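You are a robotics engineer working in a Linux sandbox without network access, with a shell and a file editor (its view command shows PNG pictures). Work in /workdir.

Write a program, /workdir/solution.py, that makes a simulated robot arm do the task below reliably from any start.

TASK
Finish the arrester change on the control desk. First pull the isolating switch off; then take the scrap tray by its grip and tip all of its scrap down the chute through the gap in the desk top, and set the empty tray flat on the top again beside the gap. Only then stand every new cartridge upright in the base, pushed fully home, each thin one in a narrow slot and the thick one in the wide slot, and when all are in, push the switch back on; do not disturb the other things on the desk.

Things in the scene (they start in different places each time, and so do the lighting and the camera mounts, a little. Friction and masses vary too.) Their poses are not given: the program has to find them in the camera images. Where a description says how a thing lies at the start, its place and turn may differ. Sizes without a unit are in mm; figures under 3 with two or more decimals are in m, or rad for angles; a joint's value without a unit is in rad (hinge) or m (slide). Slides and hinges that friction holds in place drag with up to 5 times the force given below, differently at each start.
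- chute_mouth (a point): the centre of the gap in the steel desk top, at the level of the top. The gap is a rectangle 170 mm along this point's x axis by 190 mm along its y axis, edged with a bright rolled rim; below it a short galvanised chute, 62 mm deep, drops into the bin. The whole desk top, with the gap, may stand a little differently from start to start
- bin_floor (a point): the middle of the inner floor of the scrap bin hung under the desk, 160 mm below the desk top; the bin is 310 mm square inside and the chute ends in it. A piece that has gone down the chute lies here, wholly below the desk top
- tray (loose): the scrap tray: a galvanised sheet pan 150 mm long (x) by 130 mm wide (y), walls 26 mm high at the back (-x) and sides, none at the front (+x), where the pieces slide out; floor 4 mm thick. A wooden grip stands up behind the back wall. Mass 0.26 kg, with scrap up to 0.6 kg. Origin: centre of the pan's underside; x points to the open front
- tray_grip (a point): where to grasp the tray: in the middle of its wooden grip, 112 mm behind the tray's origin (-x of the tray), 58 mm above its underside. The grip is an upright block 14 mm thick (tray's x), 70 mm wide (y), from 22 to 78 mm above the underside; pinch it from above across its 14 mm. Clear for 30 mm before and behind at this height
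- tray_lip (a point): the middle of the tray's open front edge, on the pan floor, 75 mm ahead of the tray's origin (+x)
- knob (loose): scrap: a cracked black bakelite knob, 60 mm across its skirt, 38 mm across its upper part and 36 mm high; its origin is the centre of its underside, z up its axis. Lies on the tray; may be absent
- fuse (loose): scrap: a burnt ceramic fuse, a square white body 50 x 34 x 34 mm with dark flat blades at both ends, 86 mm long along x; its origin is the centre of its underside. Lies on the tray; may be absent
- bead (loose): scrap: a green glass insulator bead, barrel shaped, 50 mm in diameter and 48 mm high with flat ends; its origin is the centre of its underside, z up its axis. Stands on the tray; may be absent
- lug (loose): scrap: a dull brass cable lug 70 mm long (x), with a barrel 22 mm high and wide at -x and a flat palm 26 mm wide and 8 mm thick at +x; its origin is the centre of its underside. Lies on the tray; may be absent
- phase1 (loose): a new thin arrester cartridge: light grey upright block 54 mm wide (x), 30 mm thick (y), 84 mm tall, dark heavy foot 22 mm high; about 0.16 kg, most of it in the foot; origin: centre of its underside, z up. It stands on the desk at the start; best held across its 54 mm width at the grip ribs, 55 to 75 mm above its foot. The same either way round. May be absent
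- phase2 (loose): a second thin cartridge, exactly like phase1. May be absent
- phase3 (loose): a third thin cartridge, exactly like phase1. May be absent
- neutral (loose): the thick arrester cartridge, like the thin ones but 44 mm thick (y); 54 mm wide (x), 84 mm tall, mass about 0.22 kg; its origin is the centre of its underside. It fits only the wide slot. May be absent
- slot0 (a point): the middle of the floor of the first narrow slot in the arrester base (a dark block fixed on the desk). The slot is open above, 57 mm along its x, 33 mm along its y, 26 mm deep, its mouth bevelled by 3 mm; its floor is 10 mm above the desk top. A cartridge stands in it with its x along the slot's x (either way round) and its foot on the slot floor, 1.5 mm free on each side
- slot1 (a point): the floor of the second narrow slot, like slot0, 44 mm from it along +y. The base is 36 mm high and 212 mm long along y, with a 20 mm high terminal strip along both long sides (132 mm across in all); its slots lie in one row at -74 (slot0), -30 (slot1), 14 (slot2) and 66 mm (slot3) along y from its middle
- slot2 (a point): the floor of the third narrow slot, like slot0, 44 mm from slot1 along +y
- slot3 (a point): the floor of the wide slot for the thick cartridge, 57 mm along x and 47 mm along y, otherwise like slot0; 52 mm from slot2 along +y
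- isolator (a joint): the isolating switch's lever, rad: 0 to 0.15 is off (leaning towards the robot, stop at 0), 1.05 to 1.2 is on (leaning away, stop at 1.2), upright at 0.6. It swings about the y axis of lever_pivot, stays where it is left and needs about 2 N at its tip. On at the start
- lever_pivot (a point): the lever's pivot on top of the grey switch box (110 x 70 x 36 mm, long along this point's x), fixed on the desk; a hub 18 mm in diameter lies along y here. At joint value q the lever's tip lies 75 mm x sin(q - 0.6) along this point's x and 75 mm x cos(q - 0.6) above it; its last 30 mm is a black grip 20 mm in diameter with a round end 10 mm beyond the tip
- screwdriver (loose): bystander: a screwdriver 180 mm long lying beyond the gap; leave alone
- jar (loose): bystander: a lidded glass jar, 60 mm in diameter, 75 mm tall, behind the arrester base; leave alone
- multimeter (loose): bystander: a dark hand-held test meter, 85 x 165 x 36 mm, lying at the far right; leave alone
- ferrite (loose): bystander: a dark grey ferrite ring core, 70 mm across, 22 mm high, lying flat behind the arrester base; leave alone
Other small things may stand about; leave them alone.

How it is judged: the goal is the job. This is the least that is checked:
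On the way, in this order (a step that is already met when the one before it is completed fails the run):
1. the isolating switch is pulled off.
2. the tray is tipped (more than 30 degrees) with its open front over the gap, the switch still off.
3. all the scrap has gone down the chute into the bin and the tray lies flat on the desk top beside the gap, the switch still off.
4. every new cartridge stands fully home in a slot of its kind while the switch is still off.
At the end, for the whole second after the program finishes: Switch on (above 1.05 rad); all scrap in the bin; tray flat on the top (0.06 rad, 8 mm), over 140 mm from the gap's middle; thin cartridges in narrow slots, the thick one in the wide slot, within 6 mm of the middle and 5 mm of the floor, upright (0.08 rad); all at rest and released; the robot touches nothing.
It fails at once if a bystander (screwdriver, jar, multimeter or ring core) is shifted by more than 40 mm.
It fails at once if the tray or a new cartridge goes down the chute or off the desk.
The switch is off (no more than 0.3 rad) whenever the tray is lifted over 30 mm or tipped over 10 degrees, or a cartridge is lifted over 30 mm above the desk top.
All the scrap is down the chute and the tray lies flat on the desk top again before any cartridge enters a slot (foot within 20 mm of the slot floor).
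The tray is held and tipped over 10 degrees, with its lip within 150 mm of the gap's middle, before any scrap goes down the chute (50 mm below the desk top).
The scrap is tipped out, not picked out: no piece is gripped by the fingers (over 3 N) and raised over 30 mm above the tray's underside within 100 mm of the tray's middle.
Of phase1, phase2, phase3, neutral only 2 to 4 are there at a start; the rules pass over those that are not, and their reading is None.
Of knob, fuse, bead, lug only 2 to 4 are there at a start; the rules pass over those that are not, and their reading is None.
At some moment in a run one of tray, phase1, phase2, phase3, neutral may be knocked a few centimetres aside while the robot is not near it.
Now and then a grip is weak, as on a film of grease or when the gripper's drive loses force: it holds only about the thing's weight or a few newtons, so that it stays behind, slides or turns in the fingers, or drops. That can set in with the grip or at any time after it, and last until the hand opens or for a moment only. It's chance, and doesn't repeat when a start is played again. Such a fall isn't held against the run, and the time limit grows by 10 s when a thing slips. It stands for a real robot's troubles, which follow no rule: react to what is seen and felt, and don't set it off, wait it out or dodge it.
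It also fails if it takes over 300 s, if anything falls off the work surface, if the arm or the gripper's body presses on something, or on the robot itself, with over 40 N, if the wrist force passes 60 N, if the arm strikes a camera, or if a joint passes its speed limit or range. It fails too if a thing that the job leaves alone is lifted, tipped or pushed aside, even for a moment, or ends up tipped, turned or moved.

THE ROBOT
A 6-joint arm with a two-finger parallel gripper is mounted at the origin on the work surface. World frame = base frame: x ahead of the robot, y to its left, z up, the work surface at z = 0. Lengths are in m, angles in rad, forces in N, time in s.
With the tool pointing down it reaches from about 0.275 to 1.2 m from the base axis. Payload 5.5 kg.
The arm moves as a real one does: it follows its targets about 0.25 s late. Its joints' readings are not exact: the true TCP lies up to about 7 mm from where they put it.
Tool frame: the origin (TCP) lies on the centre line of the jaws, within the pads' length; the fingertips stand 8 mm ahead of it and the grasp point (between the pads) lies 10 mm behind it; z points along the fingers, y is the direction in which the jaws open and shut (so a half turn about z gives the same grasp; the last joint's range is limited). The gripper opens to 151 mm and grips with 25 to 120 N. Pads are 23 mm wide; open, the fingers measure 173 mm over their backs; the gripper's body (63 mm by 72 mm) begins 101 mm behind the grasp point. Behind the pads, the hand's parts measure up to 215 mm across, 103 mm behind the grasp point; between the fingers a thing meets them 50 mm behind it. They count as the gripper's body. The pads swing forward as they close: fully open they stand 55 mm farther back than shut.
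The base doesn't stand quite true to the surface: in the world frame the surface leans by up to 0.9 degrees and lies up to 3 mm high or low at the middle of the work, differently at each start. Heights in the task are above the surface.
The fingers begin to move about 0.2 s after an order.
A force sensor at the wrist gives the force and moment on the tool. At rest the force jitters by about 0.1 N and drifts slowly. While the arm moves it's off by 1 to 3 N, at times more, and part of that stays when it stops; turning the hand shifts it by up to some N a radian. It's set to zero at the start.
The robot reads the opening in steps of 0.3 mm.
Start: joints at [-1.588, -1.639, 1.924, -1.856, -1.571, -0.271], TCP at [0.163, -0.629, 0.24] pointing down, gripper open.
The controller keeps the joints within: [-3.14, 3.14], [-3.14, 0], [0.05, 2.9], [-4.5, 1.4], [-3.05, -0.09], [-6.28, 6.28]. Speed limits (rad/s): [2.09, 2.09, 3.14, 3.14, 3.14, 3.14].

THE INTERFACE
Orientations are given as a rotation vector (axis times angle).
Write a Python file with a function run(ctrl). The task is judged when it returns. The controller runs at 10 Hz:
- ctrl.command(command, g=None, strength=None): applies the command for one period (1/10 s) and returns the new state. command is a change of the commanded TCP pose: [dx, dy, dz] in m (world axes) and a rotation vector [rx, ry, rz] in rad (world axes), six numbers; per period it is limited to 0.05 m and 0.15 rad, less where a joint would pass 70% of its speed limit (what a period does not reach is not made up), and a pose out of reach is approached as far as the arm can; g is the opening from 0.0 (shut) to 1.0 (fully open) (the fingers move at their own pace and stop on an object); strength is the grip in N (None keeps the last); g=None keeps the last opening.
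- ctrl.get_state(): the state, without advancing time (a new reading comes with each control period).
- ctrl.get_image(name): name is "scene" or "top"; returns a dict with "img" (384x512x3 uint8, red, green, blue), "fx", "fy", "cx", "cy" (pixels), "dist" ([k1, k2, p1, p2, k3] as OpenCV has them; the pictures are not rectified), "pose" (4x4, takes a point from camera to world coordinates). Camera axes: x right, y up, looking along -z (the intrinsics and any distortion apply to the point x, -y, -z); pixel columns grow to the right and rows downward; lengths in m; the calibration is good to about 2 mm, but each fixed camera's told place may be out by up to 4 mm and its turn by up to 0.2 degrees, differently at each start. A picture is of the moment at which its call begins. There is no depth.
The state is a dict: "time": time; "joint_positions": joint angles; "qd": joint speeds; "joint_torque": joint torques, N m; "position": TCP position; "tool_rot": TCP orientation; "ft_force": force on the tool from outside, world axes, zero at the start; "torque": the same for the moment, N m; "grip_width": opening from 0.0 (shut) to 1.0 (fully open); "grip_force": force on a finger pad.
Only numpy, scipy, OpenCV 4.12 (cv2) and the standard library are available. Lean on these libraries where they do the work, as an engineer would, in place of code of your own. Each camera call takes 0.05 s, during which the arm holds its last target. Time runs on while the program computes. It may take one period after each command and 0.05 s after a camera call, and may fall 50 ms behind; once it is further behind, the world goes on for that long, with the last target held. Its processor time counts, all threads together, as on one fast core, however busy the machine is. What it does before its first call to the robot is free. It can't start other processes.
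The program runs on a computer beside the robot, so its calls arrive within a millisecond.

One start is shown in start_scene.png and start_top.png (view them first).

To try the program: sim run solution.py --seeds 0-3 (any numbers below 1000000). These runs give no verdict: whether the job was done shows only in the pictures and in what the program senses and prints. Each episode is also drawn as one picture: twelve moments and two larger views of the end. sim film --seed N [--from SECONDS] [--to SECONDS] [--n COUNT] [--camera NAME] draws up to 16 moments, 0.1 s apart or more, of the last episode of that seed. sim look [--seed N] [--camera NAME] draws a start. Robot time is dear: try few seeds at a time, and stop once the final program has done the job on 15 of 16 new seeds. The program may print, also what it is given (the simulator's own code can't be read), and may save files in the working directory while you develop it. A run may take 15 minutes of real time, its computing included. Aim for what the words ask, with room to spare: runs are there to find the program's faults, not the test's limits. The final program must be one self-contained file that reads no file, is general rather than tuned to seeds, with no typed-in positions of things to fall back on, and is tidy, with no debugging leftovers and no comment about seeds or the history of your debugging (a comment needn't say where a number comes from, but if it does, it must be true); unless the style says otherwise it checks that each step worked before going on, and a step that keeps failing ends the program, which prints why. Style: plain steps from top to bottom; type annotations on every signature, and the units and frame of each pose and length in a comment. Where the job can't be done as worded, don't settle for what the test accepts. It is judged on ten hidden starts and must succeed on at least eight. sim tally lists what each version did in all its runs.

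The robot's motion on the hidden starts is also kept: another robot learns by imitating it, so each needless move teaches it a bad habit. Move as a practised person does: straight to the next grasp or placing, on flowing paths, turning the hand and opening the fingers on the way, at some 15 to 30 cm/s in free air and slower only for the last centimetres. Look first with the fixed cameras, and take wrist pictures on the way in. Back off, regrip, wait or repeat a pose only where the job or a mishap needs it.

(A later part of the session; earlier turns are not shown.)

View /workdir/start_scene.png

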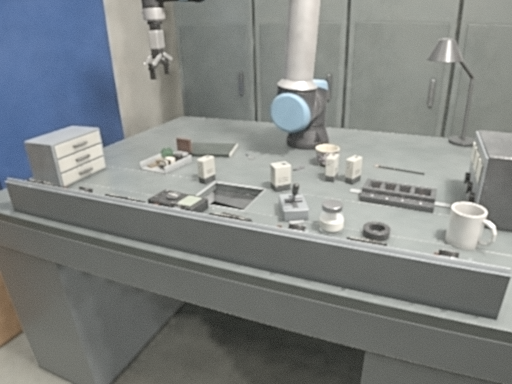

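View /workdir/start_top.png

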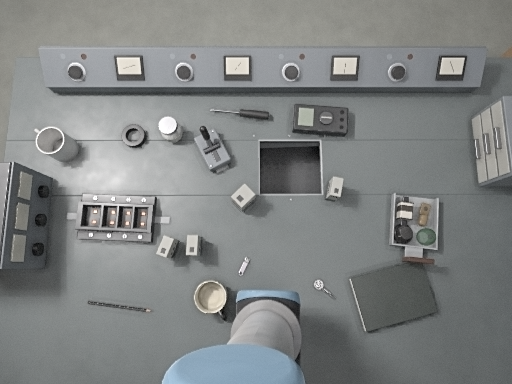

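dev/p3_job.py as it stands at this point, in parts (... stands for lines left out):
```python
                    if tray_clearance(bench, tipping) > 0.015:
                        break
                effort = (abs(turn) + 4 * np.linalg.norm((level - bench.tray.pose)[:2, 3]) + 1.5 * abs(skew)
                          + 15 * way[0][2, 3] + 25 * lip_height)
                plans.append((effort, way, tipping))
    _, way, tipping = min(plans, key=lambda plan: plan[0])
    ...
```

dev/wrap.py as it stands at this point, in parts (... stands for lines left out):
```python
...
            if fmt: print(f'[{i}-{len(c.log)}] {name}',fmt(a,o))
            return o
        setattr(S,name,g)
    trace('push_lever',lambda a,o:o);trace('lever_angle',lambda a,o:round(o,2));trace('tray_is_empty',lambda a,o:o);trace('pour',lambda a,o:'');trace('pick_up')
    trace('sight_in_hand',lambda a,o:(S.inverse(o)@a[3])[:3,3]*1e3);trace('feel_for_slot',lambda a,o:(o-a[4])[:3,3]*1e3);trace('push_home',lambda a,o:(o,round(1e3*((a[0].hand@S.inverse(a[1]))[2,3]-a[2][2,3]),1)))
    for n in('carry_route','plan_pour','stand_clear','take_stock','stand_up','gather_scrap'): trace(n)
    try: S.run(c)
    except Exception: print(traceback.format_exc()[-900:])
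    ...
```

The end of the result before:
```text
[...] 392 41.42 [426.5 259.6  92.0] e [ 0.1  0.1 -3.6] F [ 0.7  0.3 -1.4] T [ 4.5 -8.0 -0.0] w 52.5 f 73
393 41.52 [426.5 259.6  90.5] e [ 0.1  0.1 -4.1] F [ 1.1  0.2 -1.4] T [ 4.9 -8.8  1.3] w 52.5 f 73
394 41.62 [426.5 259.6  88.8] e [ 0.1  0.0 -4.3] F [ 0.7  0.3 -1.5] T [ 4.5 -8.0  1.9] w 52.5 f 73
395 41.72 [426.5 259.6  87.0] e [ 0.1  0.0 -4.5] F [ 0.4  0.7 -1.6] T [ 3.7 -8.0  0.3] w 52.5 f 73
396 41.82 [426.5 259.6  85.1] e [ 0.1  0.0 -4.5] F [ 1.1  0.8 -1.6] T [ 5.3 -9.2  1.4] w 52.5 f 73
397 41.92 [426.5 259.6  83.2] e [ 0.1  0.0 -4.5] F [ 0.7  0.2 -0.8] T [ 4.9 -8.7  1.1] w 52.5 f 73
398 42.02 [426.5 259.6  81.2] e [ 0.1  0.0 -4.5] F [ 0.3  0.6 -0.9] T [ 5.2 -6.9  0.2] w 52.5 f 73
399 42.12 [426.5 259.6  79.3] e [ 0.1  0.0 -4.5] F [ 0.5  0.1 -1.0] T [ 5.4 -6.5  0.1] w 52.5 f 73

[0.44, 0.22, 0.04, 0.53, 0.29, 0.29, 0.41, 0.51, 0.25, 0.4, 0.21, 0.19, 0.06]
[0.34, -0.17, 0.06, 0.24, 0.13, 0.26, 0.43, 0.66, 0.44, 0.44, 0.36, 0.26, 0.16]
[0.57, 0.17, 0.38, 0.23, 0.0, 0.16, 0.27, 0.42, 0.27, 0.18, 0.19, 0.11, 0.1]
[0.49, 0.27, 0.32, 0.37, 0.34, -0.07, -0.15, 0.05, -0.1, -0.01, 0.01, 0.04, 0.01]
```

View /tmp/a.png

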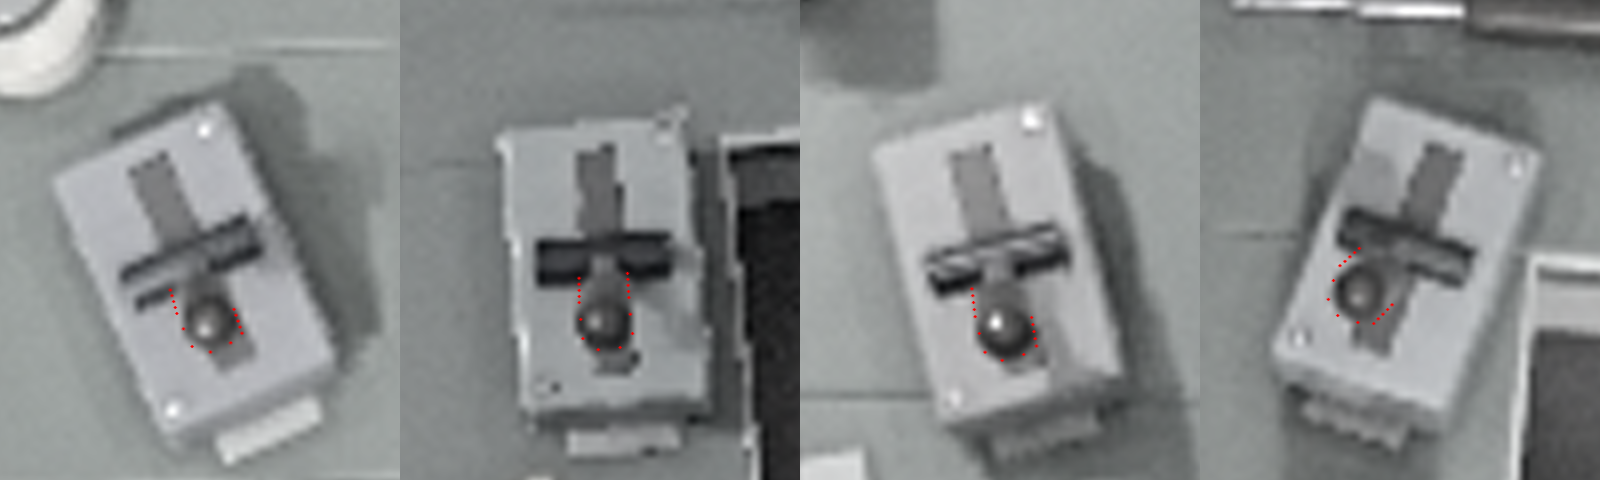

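```bash
cd /workdir; python3 - <<'E'
import pickle,numpy as np,cv2
np.set_printoptions(precision=2,suppress=True,linewidth=220)
for s,a,b in((3,128,152),(4,134,156),(0,211,242)):
    L=pickle.load(open(f'data/run{s}.pkl','rb'))['log']
    print(s,'pitch',np.array([abs(l['m'][4]) for l in L[a:b]]));print('Fz',np.array([l['ft_force'][2] for l in L[a:b]]).round(1))
E
python3 dev/show.py 3 176:196 55:72
```

View /workdir/pics/film_57_3.png

```text
3 pitch [0.   0.   0.   0.   0.01 0.02 0.05 0.1  0.15 0.22 0.28 0.35 0.42 0.48 0.55 0.62 0.69 0.75 0.81 0.87 0.9  0.93 0.94 0.94]
Fz [-6.2 -6.2 -5.9 -5.7 -5.9 -5.4 -6.2 -6.3 -4.3 -5.9 -6.1 -4.7 -6.  -2.4 -2.3 -4.  -2.4 -4.  -3.1 -1.5 -3.4 -2.8 -3.1 -2.9]
4 pitch [0.   0.01 0.02 0.05 0.1  0.15 0.22 0.28 0.35 0.41 0.48 0.55 0.62 0.68 0.75 0.81 0.86 0.9  0.93 0.94 0.94 0.95]
Fz [-3.7 -4.9 -4.5 -5.1 -5.5 -5.  -4.2 -5.7 -4.3 -4.4 -4.  -3.5 -2.3 -3.2 -2.8 -2.8 -3.1 -2.7 -2.7 -2.6 -2.9 -3. ]
0 pitch [0.   0.   0.02 0.04 0.07 0.11 0.16 0.21 0.26 0.31 0.36 0.41 0.46 0.51 0.55 0.6  0.65 0.69 0.73 0.77 0.8  0.84 0.87 0.9  0.93 0.96 0.98 0.99 0.99 1.   1.  ]
Fz [-3.7 -3.9 -3.8 -4.  -3.9 -4.3 -4.7 -3.8 -3.5 -3.8 -4.3 -3.2 -1.9 -0.7 -2.  -1.3 -2.2 -2.4 -3.1 -3.  -3.4 -2.1 -1.9 -2.4 -3.  -2.9 -2.8 -1.8 -2.1 -2.3 -1.9]
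176 19.20 [ 625.4 -426.3   64.0] e [ 0.1 -0.2 -2.6] F [ 0.1 -0.6 -2.8] T [-19.6  -7.4  -0.4] w 10.9 f 91
177 19.30 [ 625.4 -426.4   62.8] e [ 0.1 -0.1 -3.2] F [ 0.1 -0.4 -2.3] T [-19.6  -7.2  -0.4] w 10.9 f 91
178 19.40 [ 625.4 -426.4   61.5] e [ 0.1 -0.1 -3.6] F [ 0.1 -1.0 -2.4] T [-20.1  -7.0   1.2] w 10.9 f 91
179 19.50 [ 625.4 -426.4   59.9] e [ 0.1 -0.1 -3.8] F [ 0.2 -0.9 -2.8] T [-20.1  -7.9  -0.3] w 10.9 f 91
180 19.60 [ 625.4 -426.4   58.3] e [ 0.1 -0.1 -3.9] F [ 0.0 -0.7 -2.4] T [-18.9  -7.2  -0.1] w 10.9 f 91
181 19.70 [ 625.4 -426.4   56.6] e [ 0.1 -0.1 -4.0] F [ 0.7 -0.2 -2.3] T [-18.9  -7.3   0.4] w 10.9 f 91
182 19.80 [ 625.4 -426.4   54.8] e [ 0.1 -0.1 -4.0] F [ 0.6 -0.8 -2.3] T [-18.5  -7.8  -0.5] w 10.9 f 91
183 19.90 [ 625.4 -426.4   53.1] e [ 0.1 -0.1 -4.0] F [ 0.2  0.0 -2.1] T [-19.8  -7.9  -0.9] w 10.9 f 91
184 20.00 [ 625.4 -426.4   51.4] e [ 0.1 -0.1 -4.0] F [-0.5  0.4  0.0] T [-7.4 -1.9  2.5] w 10.9 f 91
185 20.10 [ 625.7 -426.8   50.1] e [-0.2  0.2 -4.5] F [-2.2 -0.7  7.8] T [32.2 34.8 11.9] w 10.9 f 93
186 20.20 [ 626.0 -427.3   49.3] e [-0.4  0.5  0.8] F [-4.3 -0.3 17.2] T [97.0 82.0 22.9] w 10.9 f 95
187 20.30 [ 626.2 -427.2   49.5] e [-0.5  0.5  0.6] F [-2.9  1.6 12.1] T [138.0  28.6  22.1] w 10.9 f 94
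188 20.40 [ 625.7 -426.8   49.3] e [-0.0  0.0  0.8] F [-0.7 -0.1 -0.6] T [ 2.4  1.8 -0.8] w 25.1 f 0
189 20.55 [ 625.6 -426.7   49.9] e [ 0.1 -0.0  4.5] F [-0.1 -0.3 -0.5] T [ 0.0 -0.8  0.2] w 39.9 f 0
190 20.65 [ 625.6 -426.6   51.5] e [ 0.1 -0.1 11.4] F [-0.1 -0.4 -1.1] T [-0.9 -1.8 -0.3] w 39.9 f 0
191 20.75 [ 625.6 -426.6   55.7] e [ 0.1 -0.1 19.9] F [-0.7 -1.1 -0.8] T [-1.0 -1.1  0.3] w 39.9 f 0
192 20.85 [ 625.6 -426.7   63.2] e [ 0.1 -0.1 29.3] F [ 0.2 -0.9 -0.9] T [-0.1 -0.7  0.9] w 39.9 f 0
193 20.95 [ 625.7 -426.8   74.5] e [ 0.0 -0.0 35.0] F [ 0.9 -0.3 -0.2] T [-0.8 -1.8  0.6] w 39.9 f 0
194 21.05 [ 625.7 -426.8   88.5] e [-3.4  5.1 34.2] F [-0.7 -0.2 -1.3] T [-6.4 -5.9 -0.2] w 39.9 f 0
195 21.15 [ 624.7 -425.1  102.8] e [-9.1 13.7 29.2] F [ 0.2 -0.7  0.3] T [-12.9  -7.9   0.4] w 39.9 f 0

55 6.95 [582.4 167.2 108.8] e [-7.1 -2.1 -1.9] F [2.3 1.6 4.0] T [ 60.3 -98.3  -2.6] w -0.0 f 2
56 7.05 [579.5 166.3 108.3] e [-6.1 -1.7 -2.0] F [2.6 1.1 4.8] T [ 59.6 -86.8  -1.3] w -0.0 f 2
57 7.15 [577.2 165.6 107.8] e [-5.4 -1.5 -1.9] F [2.6 1.2 4.1] T [ 59.2 -75.7  -1.4] w -0.0 f 2
58 7.25 [575.1 165.0 107.1] e [-4.9 -1.4 -1.7] F [3.0 0.9 2.5] T [  45.0 -101.7   -0.6] w -0.0 f 2
59 7.35 [573.2 164.5 106.6] e [-4.5 -1.3 -1.6] F [2.3 0.9 2.2] T [  48.2 -100.9   -0.5] w -0.0 f 2
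60 7.45 [571.6 163.9 106.1] e [-4.2 -1.2 -1.5] F [2.4 1.1 1.6] T [  49.3 -107.2   -2.1] w -0.0 f 2
61 7.55 [570.0 163.5 105.6] e [-4.1 -1.2 -1.4] F [3.3 0.9 0.1] T [  51.6 -122.5   -0.4] w -0.0 f 2
62 7.65 [568.5 163.0 105.1] e [-4.0 -1.2 -1.3] F [ 3.6  0.8 -0.7] T [  55.2 -145.0   -0.7] w -0.0 f 2
63 7.75 [567.0 162.6 104.7] e [-3.9 -1.1 -1.3] F [ 3.8  1.2 -1.2] T [  55.6 -153.4   -0.7] w -0.0 f 2
64 7.85 [565.6 162.1 104.3] e [-3.9 -1.1 -1.3] F [ 3.8  0.7 -0.9] T [  54.8 -153.6   -1.0] w -0.0 f 1
65 7.95 [564.3 161.8 104.0] e [-4.2 -1.2 -1.4] F [ 8.7  3.0 -1.7] T [ 125.2 -347.0   -1.8] w -0.0 f 3
66 8.05 [563.7 161.5 104.1] e [-5.0 -1.4 -1.9] F [15.0  5.4 -2.9] T [ 232.9 -597.7   -4.2] w 0.0 f 6
67 8.15 [563.3 161.3 104.3] e [2.3 0.8 2.4] F [18.9  7.1 -4.4] T [ 300.9 -762.6   -5.5] w 0.0 f 7
68 8.25 [563.6 161.5 105.2] e [3.9 1.2 7.6] F [ 6.8  2.7 -2.0] T [ 112.5 -280.8   -1.9] w -0.0 f 3
69 8.35 [564.4 161.7 107.5] e [ 5.1  1.5 14.6] F [ 0.0 -0.5 -0.9] T [1.0 4.8 0.8] w -0.0 f 0
70 8.45 [566.4 162.3 113.0] e [ 5.0  1.5 21.9] F [-0.2 -0.5 -1.0] T [ 1.2 -0.3 -0.1] w -0.0 f 0
71 8.55 [568.5 162.7 121.3] e [ 3.1 -5.4 23.6] F [ 0.7  0.1 -1.1] T [ 8.5 -3.0  0.3] w 0.0 f 0
```

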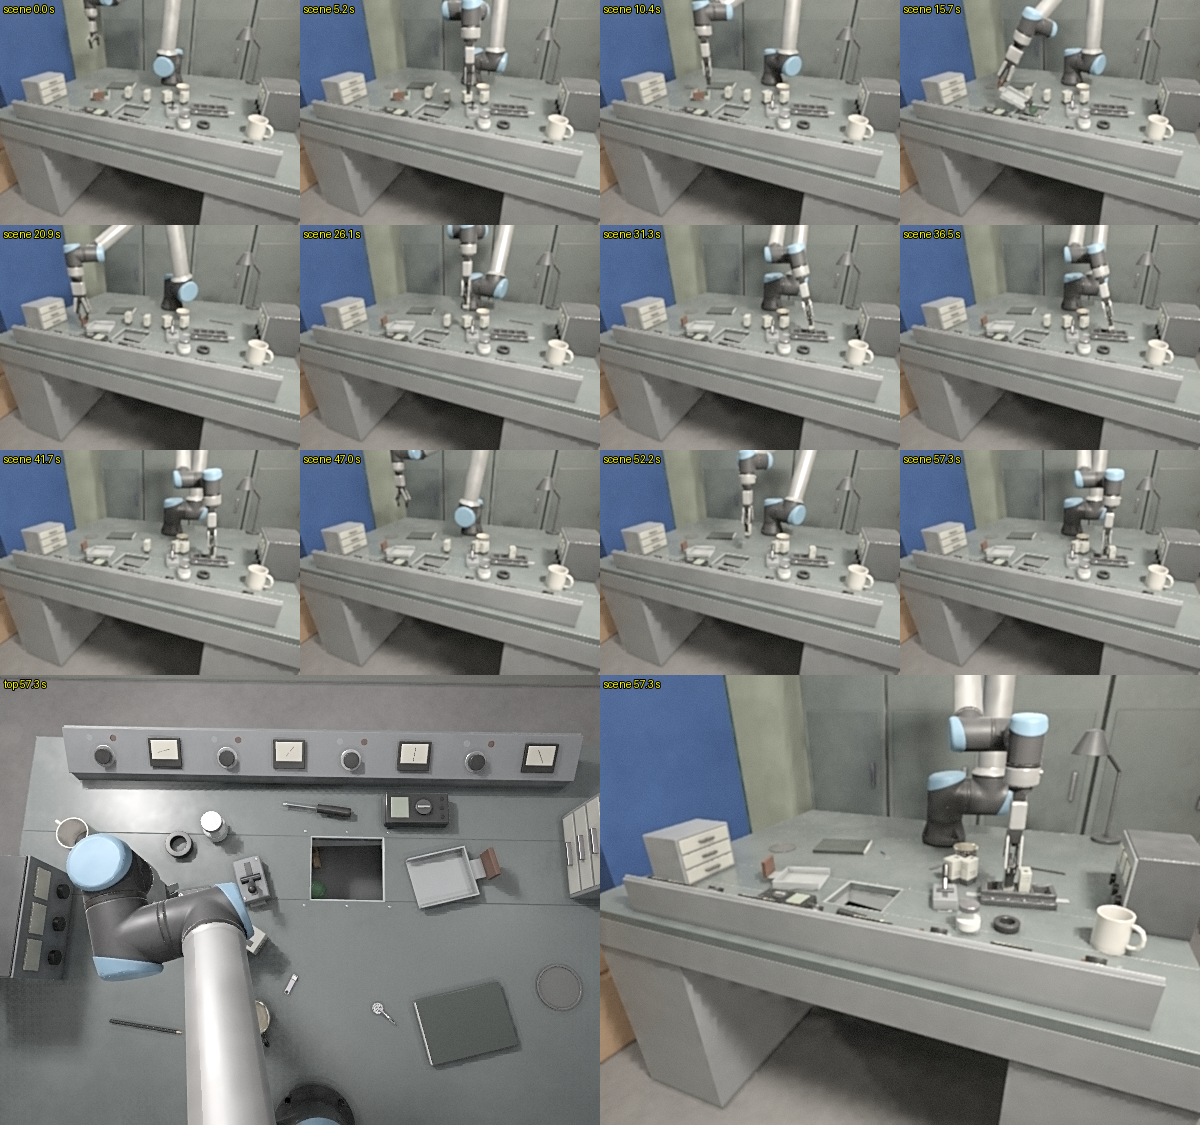

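```bash
cd /workdir; python3 - <<'E'
s=open('dev/p1_vision.py').read()
i=s.index("def lever_angle");j=s.index("def outline_mask")
s=s[:i]+'''def find_fallen(top: View, scene: View, shape: Shape, near: Array, tilts: Sequence[Vector],
                others: Sequence[Thing]) -> Thing | None:
    """A thing that may have come to rest in any pose, sought outwards from `near` (m, desk frame).

    `tilts` are the rotation vectors (rad, own frame) away from upright that are worth a try.
    """
    views = (top, scene)
    middle = make_pose(shape.boxes.mean((0, 1)))
    eye = top.pose[:3, 3]

    def score(thing: Thing) -> float:
        inside = clearance(apply(thing.pose @ middle, [0 * Z]), others) < 0.006
        return -1.0 if inside else 0.6 * match(top, thing, others) + 0.4 * match(scene, thing, others)

    def on_ray(thing: Thing, height: float) -> Thing:
        """The thing slid along the top camera's ray until its middle is at a height (m)."""
        centre = (thing.pose @ middle)[:3, 3]
        return replace(thing, pose=make_pose((eye - centre) * (height - centre[2]) / (eye - centre)[2]) @ thing.pose)

    def refined(thing: Thing) -> Thing:
        def moved(step: Array) -> Array:
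            return thing.pose @ middle @ make_pose(step[:3], step[3:]) @ inverse(middle)
        step = fit([(view, view.edges_of(thing, others)) for view in views],
                   lambda step: [inverse(view.pose) @ moved(step) for view in views], np.repeat([0.008, 0.15], 3))
        return replace(thing, pose=moved(step))

    best = (0.45, None)
    for x, y in [near[:2], *sorted(TILES, key=lambda tile: np.linalg.norm(tile - near[:2]))]:
        rough = []
        for tilt in tilts:
            guesses = [Thing(shape, level_pose(x, y, 0.04, yaw) @ make_pose(turn=tilt) @ inverse(middle))
                       for yaw in np.radians(np.arange(0, 360, 12))]
            rough += [thing for _, thing in search(top, guesses, 56, 0.04, 5)]
        rough = sorted(rough, key=lambda thing: -match(top, thing, others))[:30]
        placed = [max((on_ray(thing, height) for height in np.arange(-0.025, 0.09, 0.007)), key=score)
                  for thing in rough]
        for thing in map(refined, map(refined, sorted(placed, key=score)[-8:])):
            best = max(best, (score(thing), thing), key=lambda entry: entry[0])
        if best[0] > 0.55:
            break
    return best[1]


'''+s[j:]
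s=s.replace('''    for x, y in product((0.34, 0.65), (-0.45, -0.15, 0.15, 0.45)):      # m, desk frame: middles of the tiles
''','''    for x, y in TILES:
''')
s=s.replace('''# ---------------------------------------------------------------------------- vision

''','''# ---------------------------------------------------------------------------- vision

# m, desk frame: the middles of the squares in which the desk before the robot is searched
TILES = np.array(list(product((0.34, 0.65), (-0.45, -0.15, 0.15, 0.45))))


''')
s=s.replace('''def wrap(''','''def tilt_of(pose: Array) -> float:
    """Angle (rad) between the pose's z axis and the vertical."""
    return float(np.arccos(np.clip(pose[2, 2], -1, 1)))


def wrap(''')
s=s.replace(", Iterator","")
i=s.index("LEVER = make_shape(");j=s.index("def lever_at")
s=s[:i]+'''LEVER = make_shape([], [((0, 0, 43), (20, 20, 84))])    # origin at the pivot, z along the lever


'''+s[j:]
s=s.replace("return Shape(np.vstack(edges),","return Shape(np.vstack([np.zeros((0, 11)), *edges]),")
open('dev/p1_vision.py','w').write(s)

s=open('dev/p2_robot.py').read()
s=s.replace("0.27, 0.14, 0.018 ","0.27, 0.14, 0.010 ").replace("FORCE_LIMIT = 42.0","FORCE_LIMIT = 45.0")
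s=s.replace('''        for time in np.linspace(0, times[-1], int(np.ceil(times[-1] / PERIOD - 0.1)) + 1)[1:] if times[-1] > 0.02 else times[-1:]:
''','''        periods = max(1, int(np.ceil(times[-1] / PERIOD - 0.1)))
        for time in np.linspace(0, times[-1], periods + 1)[1:]:
''')
i=s.index("    def touch(");j=s.index("    def close(")
s=s[:i]+'''    def touch(self, *legs: tuple[Array, float], threshold: float = 5.0) -> bool:
        """Follow legs of (pose in m in the desk frame, speed in m/s); True if a push from below (N) stopped it."""
        free = self.force[2]

        def pressed() -> bool:
            return bool(self.force[2] - free > threshold)
        return any(self.move(pose, speed=speed, until=pressed) for pose, speed in legs) or self.catch_up(0.002, pressed)

'''+s[j:]
s=s.replace('''        if abs(self.width - width) > tolerance:''','''        else:
            raise Mishap("the grip is weak")
        if abs(self.width - width) > tolerance:''')
open('dev/p2_robot.py','w').write(s)

s=open('dev/p3_job.py').read()
s=s.replace("+ 15 * way[0][2, 3]","+ 35 * way[0][2, 3]")
head=s[:s.index("def approach(")]
sw=s[s.index("# ---------------------------------------------------------------------------- the switch"):s.index("def scrap_colours")]
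sw=sw.replace("POUR_TILT = 0.95        # rad\n","").replace("def tipped(level: Array, lip_height: float)","def tipped(level: Array, lip_height: float, tilt: float)")
sw=sw.replace("that tip it about its lip while","that tip it by `tilt` (rad) about its lip while").replace("POUR_TILT","tilt").replace("def plan_pour(robot: Robot, bench: Bench)","def plan_pour(robot: Robot, bench: Bench, tilt: float)").replace("tipped(way[-1], lip_height)","tipped(way[-1], lip_height, tilt)").replace("0.052 - GAP_HALF","0.046 - GAP_HALF")
sw=sw.replace("    back = make_pose(-0.008","    felt = felt and (robot.hand - frame)[:3, 3] @ onward > 0.002\n    back = make_pose(-0.008")
mid='''def approach(robot: Robot, bench: Bench, thing: Thing, grasp: Array) -> tuple[Thing, Array]:
    """Bring the hand over a grasp (hand pose, m, desk frame), looking on the way in for a knock.

    Returns the thing and the grasp as they now are.
    """
    robot.move(grasp @ make_pose(0.105 * Z))
    robot.move(grasp @ make_pose(0.08 * Z), speed=0.09)
    now = track(robot.look("scene"), thing, bench.things(but=thing))
    if now is None and thing is not bench.missed:
        bench.missed = thing
        raise Mishap("a thing is not seen where it was")
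    if now not in (thing, None):
        print("A thing has been knocked aside; following it.")
        bench.update(thing, now)
        thing, grasp = now, now.pose @ inverse(thing.pose) @ grasp
        robot.move(grasp @ make_pose(0.08 * Z), speed=NEAR)
        robot.catch_up(0.015)
    return thing, grasp


def stand_clear(robot: Robot) -> None:
    """Let go, rise, and swing the arm to the right, where it hides none of the work from the top camera."""
    robot.release(min(robot.width + 0.024, STROKE))
    robot.move(robot.target @ make_pose(0.05 * Z), speed=NEAR)
    x, y, z, yaw = robot.goal[:4]
    bearings, radii = np.linspace((np.arctan2(y, x), np.hypot(x, y)), (-1.25, 0.58), 6).T
    robot.move(*[level_pose(radius * np.cos(bearing), radius * np.sin(bearing), max(z, 0.22),
                            yaw + bearing - bearings[0]) for bearing, radius in zip(bearings, radii)])
    robot.catch_up(0.02)


def take_stock(robot: Robot, bench: Bench, mishap: Mishap) -> None:
    """After a mishap, find again whatever is no longer where it was."""
    print(f"Mishap: {mishap}; taking a fresh look.")
    where = robot.hand[:3, 3]
    stand_clear(robot)
    top, scene = robot.look("top"), robot.look("scene")
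    lost = [thing for thing in (bench.tray, *bench.loose) if match(top, thing, bench.things(but=thing)) < 0.6]
    for thing in list(lost):
        others = [other for other in bench.things() if other not in lost]
        found = find_fallen(top, scene, thing.shape, where, TRAY_TILTS if thing is bench.tray else TUMBLES, others)
        if found is None:
            raise Failure(f"{'the tray' if thing is bench.tray else 'a cartridge'} cannot be found any more")
        if tilt_of(found.pose) < 0.1 and abs(found.pose[2, 3]) < 0.005:
            found = settle([top, scene], replace(found, pose=level_pose(*found.pose[:2, 3], 0, yaw_of(found.pose))), others)
        bench.update(thing, found)
        for slot in ([3] if found.shape is THICK else range(3) if found.shape is THIN else []):
            if np.linalg.norm((found.pose - bench.slot_pose(slot))[:3, 3]) < 0.005 and tilt_of(found.pose) < 0.1:
                bench.seat(found, slot)


'''
head=head.replace('''    slot_error:''','''    missed: Thing | None = None         # a thing that the scene camera has already failed to make out
    slot_error:''').replace('''    def slot_pose(''','''    def seat(self, cartridge: Thing, slot: int) -> None:
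        self.loose.remove(cartridge)
        self.seated[slot] = replace(cartridge, pose=self.slot_pose(slot))

    def slot_pose(''')
head=head.replace('''@dataclass
class Bench''','''# Rotation vectors (rad, own frame) of the ways in which a dropped thing may lie.
TUMBLES = [0 * X, *(sign * angle * X for angle in (0.35, 0.8, 1.2, np.pi / 2) for sign in (1, -1)),
           *(sign * angle * Y for angle in (0.35, np.pi / 2) for sign in (1, -1))]
TRAY_TILTS = [0.3 * X, -0.3 * X, *(angle * Y for angle in (-0.3, 0, 0.3, 0.6, 0.9))]


@dataclass
class Bench''')
tail='''def scrap_colours(view: View, ground: float) -> Array:
    """Pixels that are as green, as brassy or as dark as scrap is, against a background grey level."""
    bright, red = cv2.GaussianBlur(view.channels, (0, 0), 1.0).transpose(2, 0, 1)
    red = red - np.median(red)
    return (abs(red) > 28) | (bright < 0.4 * ground)


def tray_is_empty(view: View, tray: Thing) -> bool:
    """Whether the part of the tray's floor that shows is free of scrap."""
    floor = apply(tray.pose, np.array(list(product(range(-58, 66, 4), range(-48, 49, 4), [4]))) * MM)
    columns, rows = np.rint(view.project(floor[view.sees(floor, [tray])])).astype(int).T
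    if len(rows) == 0:
        return True
    return scrap_colours(view, np.percentile(view.channels[rows, columns, 0], 80))[rows, columns].sum() < 20


def tray_sits_firm(robot: Robot, bench: Bench, hand: Array) -> bool:
    """False if the tray is seen to have slid or turned in the fingers; `hand` is in the tray's frame (m)."""
    at_hand = robot.hand
    guesses = [Thing(TRAY, at_hand @ make_pose(turn=turn * X) @ inverse(hand)) for turn in (0, -0.5, -0.25, 0.25, 0.5)]
    maps = match_maps(robot.look("scene"), guesses, 10, bench.things(but=bench.tray))
    return bool(maps.max() < max(maps[0, 7:14, 7:14].max() + 0.12, 0.4))


def pour(robot: Robot, bench: Bench, tilt: float) -> bool:
    """Take the tray, tip it by `tilt` (rad) over the gap and park it; True if it was tipped and is empty."""
    robot.opening = TRAY_OPENING
    tray, grasp = approach(robot, bench, bench.tray, robot.handiest(bench.tray.pose @ TRAY_GRASP))
    robot.move(grasp, speed=NEAR)
    robot.catch_up(0.006)
    robot.close(0.012, 90)
    hand = inverse(tray.pose) @ grasp       # m, tray frame

    def carry(poses: Sequence[Array], speed: float) -> None:
        robot.move(*[pose @ hand for pose in poses], speed=speed)

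    follow_knocks(robot.look("top"), bench, bench.loose)
    if tilt_of(tray.pose) > 0.1:            # it hangs in the gap or leans on something: draw it out first
        bench.tray = replace(tray, pose=make_pose(0.04 * Z) @ tray.pose @ make_pose(-0.07 * X))
        carry([bench.tray.pose], 0.08)
    way, tipping = plan_pour(robot, bench, tilt)
    parking = plan_parking(robot, bench, way[-1])
    way_back = lowest_glide(bench, way[-1], parking, wrap(yaw_of(parking) - yaw_of(way[-1])))
    carry(way[:1], 0.12)
    carry(way[1:], 0.22)

    firm = was_tipped = tray_sits_firm(robot, bench, hand)
    height = max(way[0][2, 3], way_back[0][2, 3]) + (0 if firm else 0.03)
    if firm:
        carry(tipping, 0.12)
        robot.catch_up(0.003)
        firm = tray_sits_firm(robot, bench, hand)
        height += 0 if firm else 0.03
        carry(tipped(raised(way[-1], height), apply(tipping[-1], TRAY_LIP)[2], tilt)[-2::-1], 0.22)
    carry([raised(pose, height) for pose in way_back], 0.22)

    margin = 0.012 if firm else 0.05        # m above the desk top, where the creeping starts
    carry([raised(parking, margin + 0.012)], 0.11)
    if not robot.touch((raised(parking, margin - 0.003) @ hand, 0.04), (raised(parking, -0.012) @ hand, 0.012),
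                       threshold=7):
        raise Mishap("the tray was not felt to touch the desk")
    robot.release(TRAY_OPENING)
    bench.tray = Thing(TRAY, parking)
    if not firm:
        raise Mishap("the tray slid in the fingers")
    top = robot.look("top")
    bench.tray = track(top, bench.tray, bench.things(but=bench.tray)) or bench.tray
    follow_knocks(top, bench, bench.loose)
    robot.move(raised(robot.target, TRAVEL - 0.02), speed=0.2)
    return was_tipped and tray_is_empty(top, bench.tray)


def empty_tray(robot: Robot, bench: Bench) -> None:
    """Get all the scrap down the chute and leave the tray flat beside the gap."""
    tilt = 0.8      # rad
    for _ in range(5):
        try:
            if pour(robot, bench, tilt):
                return
            print("Scrap is left on the tray; tipping it more steeply.")
            tilt = 1.1
        except Mishap as mishap:
            take_stock(robot, bench, mishap)
    raise Failure("the tray could not be emptied")


# ---------------------------------------------------------------------------- the cartridges

CARTRIDGE_WIDTH = 0.054     # m
RIBS = 0.065 * Z            # m, cartridge frame: the middle of the grip ribs
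QUARTER_TURN = make_pose(turn=np.pi / 2 * Z)
FINGERS = make_shape([], [((33, 0, 20), (16, 31, 56)), ((-33, 0, 20), (16, 31, 56)),
                          ((0, 0, 80), (120, 46, 80))])     # hand frame, shut on a cartridge


@dataclass(frozen=True)
class Grasp:
    pose: Array     # of the hand, m, desk frame
    width: float    # m, between the pads
    room: float     # m, that each open finger has on either side
    fits: bool      # whether the cartridge can go into a slot from this grasp


def thickness(cartridge: Thing) -> float:
    """A cartridge's size (m) along its y."""
    return float(2 * cartridge.shape.boxes[0, 1, 1])


def finger_room(pose: Array, width: float, others: Sequence[Thing]) -> float:
    """Room (m) that an open finger can have on either side at a hand pose (m, desk frame) and grip width (m)."""
    return max(min(room, clearance(apply(pose, hand_points(width + 2 * room)), others))
               for room in (0.013, 0.011, 0.009, 0.007, 0.005))


def choose_grasp(bench: Bench, cartridge: Thing) -> Grasp:
    """Across the ribs if there is room and the cartridge stands; otherwise whatever way will do."""
    lying = tilt_of(cartridge.pose) > 0.6
    grasps = []
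    for frame, width in ((np.eye(4), CARTRIDGE_WIDTH), (QUARTER_TURN, thickness(cartridge))):
        at_ribs = cartridge.pose @ make_pose(RIBS) @ frame
        if lying:       # swing the hand about the jaws' axis until it comes nearly from above
            swing = min(tilt_of(cartridge.pose) - 0.3, 1.2)
            at_ribs = max((at_ribs @ make_pose(turn=sign * swing * X) for sign in (1, -1)), key=lambda pose: pose[2, 2])
        if abs(at_ribs[2, 0]) < 0.5:
            for aside, back in ((0, 0), (0, 0.008), (0.007, 0.004), (-0.007, 0.004), (0, 0.015)):   # m, hand frame
                pose = at_ribs @ make_pose((0, aside, back - 0.010 - pad_setback(width)))
                pose = make_pose(max(0.006 - apply(pose, hand_points(width))[:, 2].min(), 0) * Z) @ pose
                room = finger_room(pose, width, bench.things(but=cartridge))
                grasps.append(Grasp(pose, width, room, width == CARTRIDGE_WIDTH and not lying))
    if not grasps:
        raise Failure("a cartridge lies so that it cannot be gripped")
    return max(grasps, key=lambda grasp: (grasp.fits and grasp.room > 0.0045, min(round(grasp.room, 3), 0.011)))


def pick_up(robot: Robot, bench: Bench, cartridge: Thing) -> tuple[Thing, Grasp]:
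    """Grip a cartridge and draw it up a little; returns it and the grasp."""
    grasp = choose_grasp(bench, cartridge)
    robot.opening = grasp.width + 2 * max(grasp.room, 0.005)
    cartridge, _ = approach(robot, bench, cartridge, robot.handiest(grasp.pose))
    grasp = choose_grasp(bench, cartridge)
    robot.opening = grasp.width + 2 * max(grasp.room, 0.005)
    pose = robot.handiest(grasp.pose)
    if tilt_of(cartridge.pose) > 0.1:       # its pose is less sure, and the desk may be near
        robot.move(pose @ make_pose(0.045 * Z), speed=0.08)
        robot.catch_up(0.008)
        if robot.touch((pose, 0.012)):
            robot.move(robot.target @ make_pose(0.008 * Z))
        pose = robot.target
    elif grasp.room < 0.0105:               # too tight for the arm's accuracy: feel the fingers past the tops
        for trial in (pose @ make_pose(shift * X) for shift in (0.0, 0.004, -0.004)):
            robot.move(trial @ make_pose(0.045 * Z), speed=0.08)
            robot.catch_up(0.008)
            if not robot.touch((trial @ make_pose(0.028 * Z), 0.013)):
                pose = trial
                break
            robot.move(robot.target @ make_pose(0.006 * Z))
        else:
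            raise Mishap("the fingers find no room round a cartridge")
    robot.move(pose, speed=NEAR)
    robot.catch_up(0.006)
    robot.close(grasp.width, 60)
    robot.move(make_pose(0.03 * Z) @ pose, speed=0.15)
    return cartridge, replace(grasp, pose=pose)


def carry_route(bench: Bench, start: Array, end: Array) -> list[Array]:
    """Cartridge poses (m, desk frame) from above one place to above another, passing round the gap."""
    spots = [start[:3, 3]]
    for corner in apply(bench.gap.pose, (GAP_HALF + 0.04) * [(-1, -1), (-1, 1)] @ np.eye(2, 3)):
        if spots[-1][1] < corner[1] < end[1, 3] and np.interp(
                corner[1], (spots[-1][1], end[1, 3]), (spots[-1][0], end[0, 3])) > corner[0]:
            spots.append(corner)
    spots = np.array([*spots, end[:3, 3]]) * (1, 1, 0)
    lengths = np.cumsum([0, *np.linalg.norm(np.diff(spots, axis=0), axis=1) + 1e-6])
    line = np.vstack([np.linspace(a, b, 20) for a, b in zip(spots, spots[1:])]) + 0.1 * Z
    height = 0.135 if clearance(line, [bench.lever]) < 0.06 else 0.114
    turn = wrap(yaw_of(end) - yaw_of(start))
    return [level_pose(x, y, height, yaw_of(start) + turn * length / lengths[-1])
            for (x, y, _), length in zip(spots, lengths)]


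def stand_on_desk(robot: Robot, bench: Bench, cartridge: Thing, hand: Array) -> None:
    """Stand the held cartridge on a free spot; `hand` is the hand's pose in its frame (m).

    Held from the side, it is set down leaning a little, and its heavy foot rights it.
    """
    lean = make_pose(turn=unit(np.cross(hand[:3, 2], Z)) * max(tilt_of(hand) - 0.95, 0))
    corners = apply(lean, list(product(*cartridge.shape.boxes[0].T)))
    lean = make_pose(-corners[:, 2].min() * Z) @ lean
    places = []
    for x, y, yaw in product(np.arange(0.34, 0.5, 0.03), np.arange(-0.3, 0.36, 0.03), np.arange(8) * np.pi / 4):
        pose = level_pose(x, y, 0, yaw) @ lean @ hand
        turn = wrap(yaw_of(pose) - robot.goal[3])
        if robot.can_turn(turn) and np.linalg.norm(apply(pose, 0.39 * Z)[:2]) > 0.4:    # the wrist keeps its distance
            places.append((np.hypot(x - robot.goal[0], y - robot.goal[1]) + 0.05 * abs(turn), level_pose(x, y, 0, yaw)))
    others = bench.things(but=cartridge)
    for _, place in sorted(places, key=lambda entry: entry[0]):
        if (bench.free_room(place[None, :3, 3]) > 0.06 and clearance(place[:3, 3] + 0.02 * Z, others) > 0.075
                and clearance(apply(place @ lean @ hand, np.outer((0.05, 0.1, 0.15), Z)), others) > 0.08):
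            break
    else:
        raise Failure("there is no free spot for a cartridge")
    over = raised(place, 0.135) @ lean @ hand
    robot.move(raised(robot.target, over[2, 3]), speed=NEAR)
    robot.move(over, speed=0.12)
    robot.move(raised(place, 0.035) @ lean @ hand, speed=0.1)
    robot.catch_up(0.008)
    robot.touch((raised(place, -0.012) @ lean @ hand, 0.012))
    robot.release(robot.width + 0.03)
    robot.move(robot.target @ make_pose(0.07 * Z), speed=0.08)
    robot.move(level_pose(*robot.goal[:2], TRAVEL + 0.02, robot.goal[3]), speed=NEAR)
    bench.update(cartridge, replace(cartridge, pose=place))


def sight_in_hand(robot: Robot, bench: Bench, cartridge: Thing, hand: Array) -> Array:
    """The hand's pose (m) in the held cartridge's frame, as the scene camera sees it; `hand` is the guess.

    The camera looks nearly along the jaws' travel, so it sees just what the jaws do not fix.
    """
    at_hand = robot.hand
    view = robot.look("scene")
    hiding = [Thing(FINGERS, at_hand), *bench.things(but=cartridge)]
    pose = at_hand @ inverse(hand)
    size = (52, thickness(cartridge) / MM - 2.4, 21)    # mm: blur makes the dark foot look a little smaller
    foot = make_shape([block_outline((0, 0, 11), size, DARK, (X, -X, Y, -Y, Z, -Z), spacing=3)], [])

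    reach = 10      # pixels
    matches = match_maps(view, [Thing(foot, pose)], reach, hiding)[0]
    shifts = np.stack(np.meshgrid(*[np.arange(-reach, reach + 1)] * 2), -1)
    best = np.unravel_index((matches - 0.015 * np.linalg.norm(shifts, axis=-1)).argmax(), matches.shape)
    if matches[best] < 0.35:
        return hand
    pixels = view.project(apply(pose, MM * np.array([0 * Y, Y, Z])))
    start = pose @ make_pose((0, *MM * np.linalg.solve((pixels[1:] - pixels[0]).T, shifts[best])))
    slide = fit([(view, view.edges_of(Thing(foot, start), hiding))],
                lambda slide: [inverse(view.pose) @ start @ make_pose((0, *slide))], np.array([0.005, 0.005]))
    return inverse(start @ make_pose((0, *slide))) @ at_hand


def feel_for_slot(robot: Robot, bench: Bench, cartridge: Thing, hand: Array, mouth: Array, lean: int) -> Array:
    """Dip a corner of the tilted foot into the slot, slide it to both walls, and straighten it there.

    `mouth` is the cartridge's pose (m, desk frame) when standing level with the slot's mouth,
    as believed; `lean` is the sign along the base's y of the way to tilt. Returns the true `mouth`.
    """
    walls = np.array([bench.base.pose[:3, 0], lean * bench.base.pose[:3, 1]])   # directions towards the two walls
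    tilts = np.array([0.13, 0.18])      # rad, towards each wall
    insets = np.array([0.007, 0.003])   # m, of the corner from its place by each wall
    depth = 0.004                       # m, that the corner dips below the mouth
    corner = mouth[:3, 3] + np.array([CARTRIDGE_WIDTH, thickness(cartridge)]) / 2 @ walls
    tilted = make_pose(corner, np.cross(Z, tilts @ walls)) @ make_pose(-corner) @ mouth @ hand

    def dipped(height: float) -> Array:
        return make_pose(height * Z - insets @ walls) @ tilted

    robot.move(dipped(0.008), speed=0.1)
    robot.catch_up(0.010)
    if not robot.touch((dipped(-0.016), CREEP), threshold=4):
        raise Mishap("the cartridge gives way in the fingers")
    robot.move(make_pose(0.0012 * Z) @ robot.target)
    for _ in range(4):
        robot.tick()

    for way, tilt in zip(walls, tilts):
        free = robot.moment

        def push() -> float:
            """Force (N) from the wall; the moment at the wrist, 0.44 m up, shows it far more finely."""
            return float((robot.moment - free) @ np.cross(Z, way)) / 0.44

        if not robot.move(make_pose(0.022 * way) @ robot.target, speed=0.013, until=lambda: push() > 0.8):
            raise Mishap("the slot's wall was not felt")
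        flex = push() / 7000    # m: the hand gives by 1 mm to 7 N
        robot.move(make_pose((depth * tilt - 0.0015 - flex) * way) @ robot.target)
        robot.tick()
    felt = (robot.target - tilted)[:3, 3]
    robot.move(make_pose(felt) @ mouth @ hand, speed=0.04, until=lambda: np.linalg.norm(robot.force) > 12)
    return make_pose(felt + depth * Z) @ mouth


def push_home(robot: Robot, hand: Array, mouth: Array) -> bool:
    """Lower the cartridge through its pose `mouth` (m, desk frame) until it stops; True if on the slot's floor."""
    depth = BASE_TOP - SLOT_FLOOR
    legs = [(make_pose(-down * Z) @ mouth @ hand, speed)
            for down, speed in ((0.006, CREEP), (depth - 0.005, 0.03), (depth + 0.009, CREEP))]
    if not robot.touch(*legs):
        raise Mishap("the cartridge gives way in the fingers")
    return bool((robot.hand @ inverse(hand))[2, 3] < mouth[2, 3] - depth + 0.006)


def foot_shows(scene: View, bench: Bench, slot: int) -> bool:
    """Whether a dark foot shows above the slot's mouth, where a cartridge that is home is light."""
    front = apply(bench.slot_pose(slot), np.array(list(product([28], (-6, 0, 6), (35, 56)))) * MM)
    low, high = scene.sample(scene.project(front[None]))[0, :, 0].reshape(3, 2).mean(0)
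    return bool(scene.sees(front, [bench.lever, *bench.loose]).all() and low < 0.65 * high)


def fit_cartridge(robot: Robot, bench: Bench, cartridge: Thing, hand: Array) -> None:
    """Push the held cartridge home in a slot of its kind; `hand` is the hand's pose in its frame (m)."""
    thin_left = sum(thing.shape is THIN for thing in bench.loose)
    slot = 3 if cartridge.shape is THICK else [k for k in range(3) if k not in bench.seated][thin_left - 1]
    seen = raised(bench.slot_pose(slot), BASE_TOP)
    seen = min(seen, seen @ HALF_TURN, key=lambda pose: robot.turning_effort(pose @ hand))
    mouth = seen if bench.slot_error is None else make_pose(bench.slot_error) @ seen
    route = [pose @ hand for pose in carry_route(bench, cartridge.pose, mouth)]
    robot.move(route[0], speed=0.2)
    robot.move(*route[1:])
    robot.move(raised(mouth, 0.085) @ hand, speed=0.09)
    robot.catch_up(0.018)
    hand = sight_in_hand(robot, bench, cartridge, hand)

    # The arm is less accurate than the slots are wide, so the first cartridge feels for its slot.
    home = False
    if bench.slot_error is not None:
        robot.move(make_pose(0.012 * Z) @ mouth @ hand, speed=0.1)
        robot.move(make_pose(0.004 * Z) @ mouth @ hand, speed=0.03)
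        home = push_home(robot, hand, mouth)
    for _ in range(3):
        if home:
            break
        if (robot.target @ inverse(hand))[2, 3] < mouth[2, 3] + 0.006:
            robot.move(raised(robot.target @ inverse(hand), mouth[2, 3] + 0.008) @ hand, speed=0.05)
        mouth = feel_for_slot(robot, bench, cartridge, hand, mouth, 1 if slot - 1 in bench.seated else -1)
        home = push_home(robot, hand, mouth)
    if not home:
        stand_on_desk(robot, bench, cartridge, hand)
        raise Mishap("a cartridge does not go into its slot")
    floor = (robot.hand @ inverse(hand))[2, 3]
    bench.slot_error = np.array([*(mouth - seen)[:2, 3], floor - SLOT_FLOOR])

    robot.release(CARTRIDGE_WIDTH + 0.022)
    follow_knocks(robot.look("top"), bench, [thing for thing in (bench.tray, *bench.loose) if thing is not cartridge])
    robot.move(raised(robot.target, TRAVEL), speed=0.17)
    if foot_shows(robot.look("scene"), bench, slot):
        raise Mishap("a cartridge stands proud of its slot")
    bench.seat(cartridge, slot)


def fit_cartridges(robot: Robot, bench: Bench) -> None:
    """Stand every cartridge in the base, those first that lie in the way or that the fingers get at best."""
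    def lateness(thing: Thing) -> tuple[bool, float, float]:
        on_base = clearance(apply(thing.pose, np.outer((0, 0.04, 0.08), Z)), [bench.base]) < 0.012
        return (not on_base, -min(choose_grasp(bench, thing).room, 0.011),
                float(np.linalg.norm(thing.pose[:2, 3] - robot.goal[:2])))

    for _ in range(len(bench.loose) + 7):
        try:
            cartridge, grasp = pick_up(robot, bench, min(bench.loose, key=lateness))
            place = fit_cartridge if grasp.fits else stand_on_desk
            place(robot, bench, cartridge, inverse(cartridge.pose) @ grasp.pose)
        except Mishap as mishap:
            take_stock(robot, bench, mishap)
        if not bench.loose:
            return
    raise Failure("the cartridges could not all be fitted")


'''
head=head.replace('''def follow_knocks(view: View, bench: Bench) -> None:
    """Bring up to date every loose thing that the top picture shows in full."""
    for thing in (bench.tray, *bench.loose):''','''def follow_knocks(view: View, bench: Bench, things: Sequence[Thing]) -> None:
    """Bring up to date those of the things that the top picture shows in full."""
    for thing in things:''')
open('dev/p3_job.py','w').write(head+mid+sw+tail+s[s.index("# ---------------------------------------------------------------------------- the job"):])
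s=open('dev/p2_robot.py').read()
i=s.index("    def handiest(");j=s.index("    def tick(")
s=s[:i]+'''    def turning_effort(self, pose: Array) -> float:
        """How far (rad) the hand must turn to a pose (desk frame); infinite if the last joint cannot."""
        change = wrap(yaw_of(pose) - self.goal[3])
        return abs(change) if self.can_turn(change) else np.inf

    def handiest(self, grasp: Array) -> Array:
        """Of a hand pose (desk frame) and its half turn, the one that takes less turning."""
        return min(grasp, grasp @ HALF_TURN, key=self.turning_effort)

'''+s[j:]
open('dev/p2_robot.py','w').write(s)
s=open('dev/wrap.py').read()
s=s.replace("trace('pour',lambda a,o:'')","trace('pour',lambda a,o:o);trace('tray_sits_firm',lambda a,o:o);trace('foot_shows',lambda a,o:o);trace('find_fallen',lambda a,o:o and (o.pose[:3,3]*1e3,round(S.tilt_of(o.pose),2)))").replace("'stand_up'","'stand_on_desk'")
s=s.replace("(o,round(1e3*((a[0].hand@S.inverse(a[1]))[2,3]-a[2][2,3]),1))","'%s %.1f lat'%(o,1e3*((a[0].hand@S.inverse(a[1]))[2,3]-a[2][2,3]))+str(np.mean([l['torque'][:2] for l in c.log[-7:-3]],0)[::-1]*[-1,1]/.44)")
open('dev/wrap.py','w').write(s)
E
cat dev/p1_vision.py dev/p2_robot.py dev/p3_job.py > solution.py; time bash dev/go.sh dev/wrap.py 1-4
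```

```text
seed 1: stopped at 140.95 s: the force at the wrist passed 60 N (140.95 s, 9.74 s of it while the program computed)
  peaks (forces smoothed over 0.04 s; joint_speed as a share of its limit): {'wrist_N': 61.05, 'joint_speed': 0.44}
  printed:
    [0-72] push_lever True
    [136-136] tray_sits_firm True
    [154-154] tray_sits_firm True
    [207-207] tray_is_empty True
    [72-207] pour True
    [268-268] sight_in_hand [ 0.  -1.6  0.8]
    [268-334] feel_for_slot [ 4.7 -7.   0.9]
    [334-342] push_home False -12.7 lat[ 2.1 -5.7]
    [347-402] feel_for_slot [ 0.8 -2.4  6.6]
    [402-412] push_home False -17.4 lat[0.1 0.1]
    [417-476] feel_for_slot [ 0.3  0.1 -0. ]
    [476-486] push_home False -17.4 lat[0.1 0.1]
    Mishap: a cartridge does not go into its slot; taking a fresh look.
    [615-615] find_fallen (array([297.5, 333.3,   2.5]), 0.01)
    [615-615] find_fallen (array([447.5, 422.4,  55.4]), 1.6)
    [688-688] sight_in_hand [-0.   6.6  2.4]
    [688-746] feel_for_slot [ 4.1 -2.1  5.4]
    [746-760] push_home True -24.1 lat[0.7 0.2]
    [769-769] foot_shows False
    [815-815] sight_in_hand [-0.   2.  -0.1]
    [821-834] push_home False -5.9 lat[0.1 0.1]
    [837-898] feel_for_slot [-0.9  4.3 -6.6]
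    [898-914] push_home True -25.5 lat[0.1 0.1]
    [923-923] foot_shows False
    [971-971] sight_in_hand [ 0.  -0.5  4.4]
    [978-983] push_home False 4.6 lat[0.1 0.1]
    [984-1041] feel_for_slot [ 0.2 -2.9  5. ]
    [1041-1058] push_home True -26.4 lat[0.9 0.3]
    [1067-1067] foot_shows False
    A thing has been knocked aside; following it.
    Mishap: the grip is weak; taking a fresh look.
    [1221-1221] find_fallen (array([613.8, 157.2, -12.4]), 1.44)
    Mishap: the grip is weak; taking a fresh look.
    Stopped: the hand ran into something.
seed 2: stopped at 61.03 s: the force at the wrist passed 60 N (61.03 s, 1.42 s of it while the program computed)
  peaks (forces smoothed over 0.04 s; joint_speed as a share of its limit): {'wrist_N': 63.16, 'joint_speed': 0.32}
  printed:
    [0-72] push_lever True
    [120-120] tray_sits_firm True
    [138-138] tray_sits_firm True
    [176-176] tray_is_empty True
    [72-176] pour True
    [238-238] sight_in_hand [-0.   8.1 -0.4]
    [238-303] feel_for_slot [-2.8 -5.5 -2.3]
    [303-319] push_home True -25.5 lat[ 0.4 -0.1]
    [328-328] foot_shows False
    [377-377] sight_in_hand [ 0.   1.6 -0.1]
    [384-392] push_home False 0.5 lat[ 0.1 -0.1]
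    [394-451] feel_for_slot [ 1.3  3.7 -1.8]
    [451-465] push_home True -23.6 lat[ 0.1 -0.1]
    [473-473] foot_shows False
    [526-526] sight_in_hand [-0.   3.9 -0.7]
    [533-557] push_home True -26.0 lat[ 0.1 -0.1]
    [566-566] foot_shows False
seed 3: stopped at 127.92 s: the arm or the gripper's body pressed on something with over 40 N (127.92 s, 33.24 s of it while the program computed)
  peaks (forces smoothed over 0.04 s; joint_speed as a share of its limit): {'wrist_N': 59.66, 'joint_speed': 0.5}
  printed:
    [0-71] push_lever True
    [131-131] tray_sits_firm False
    Mishap: the tray slid in the fingers; taking a fresh look.
    [221-221] find_fallen (array([ 596.8, -324.2,    0.8]), 0.03)
    [221-221] find_fallen (array([ 531. , -397.9,  -18.9]), 1.47)
    [221-221] find_fallen (array([582.3, 113.9,  -8.5]), 1.57)
    [221-221] find_fallen (array([610.4, 121.1,  42.6]), 1.42)
    [267-267] tray_sits_firm True
    [285-285] tray_sits_firm True
    [343-343] tray_is_empty True
    [221-343] pour True
    A thing has been knocked aside; following it.
    Mishap: the grip is weak; taking a fresh look.
    [448-448] find_fallen (array([436.9, 200.7,   2.8]), 0.31)
    [521-521] sight_in_hand [ 0.  -2.9 -0.3]
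    [521-581] feel_for_slot [ 1.8 -0.6  0.9]
    [581-596] push_home True -25.1 lat[0.5 0.1]
    [605-605] foot_shows False
    Mishap: the fingers did not close on the thing; taking a fresh look.
    [733-733] find_fallen (array([424.2, 358. , -26.3]), 1.44)
    A thing has been knocked aside; following it.
    Mishap: the hand ran into something; taking a fresh look.
    [848-848] find_fallen (array([437.4, 200.2,   2.9]), 0.29)
seed 4: stopped at 47.66 s: the force at the wrist passed 60 N (47.66 s, 1.41 s of it while the program computed)
  peaks (forces smoothed over 0.04 s; joint_speed as a share of its limit): {'wrist_N': 61.01, 'joint_speed': 0.48}
  printed:
    [0-69] push_lever True
    [134-134] tray_sits_firm True
    [152-152] tray_sits_firm True
    [194-194] tray_is_empty True
    [69-194] pour True
    [252-252] sight_in_hand [0.  3.3 4.2]
    [252-313] feel_for_slot [4.8 0.2 3.8]
    [313-328] push_home True -25.0 lat[0.2 0.1]
    [337-337] foot_shows False
    [392-392] sight_in_hand [-0.  -6.4  4.5]
    [399-424] push_home True -26.2 lat[2.5 0.5]
    [433-433] foot_shows False
seed 1 drawn, picture: /workdir/pics/film_61_1.png
seed 2 drawn, picture: /workdir/pics/film_61_2.png
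seed 3 drawn, picture: /workdir/pics/film_61_3.png
seed 4 drawn, picture: /workdir/pics/film_61_4.png
4 run

real	3m14.759s
user	0m0.060s
sys	0m0.023s
```

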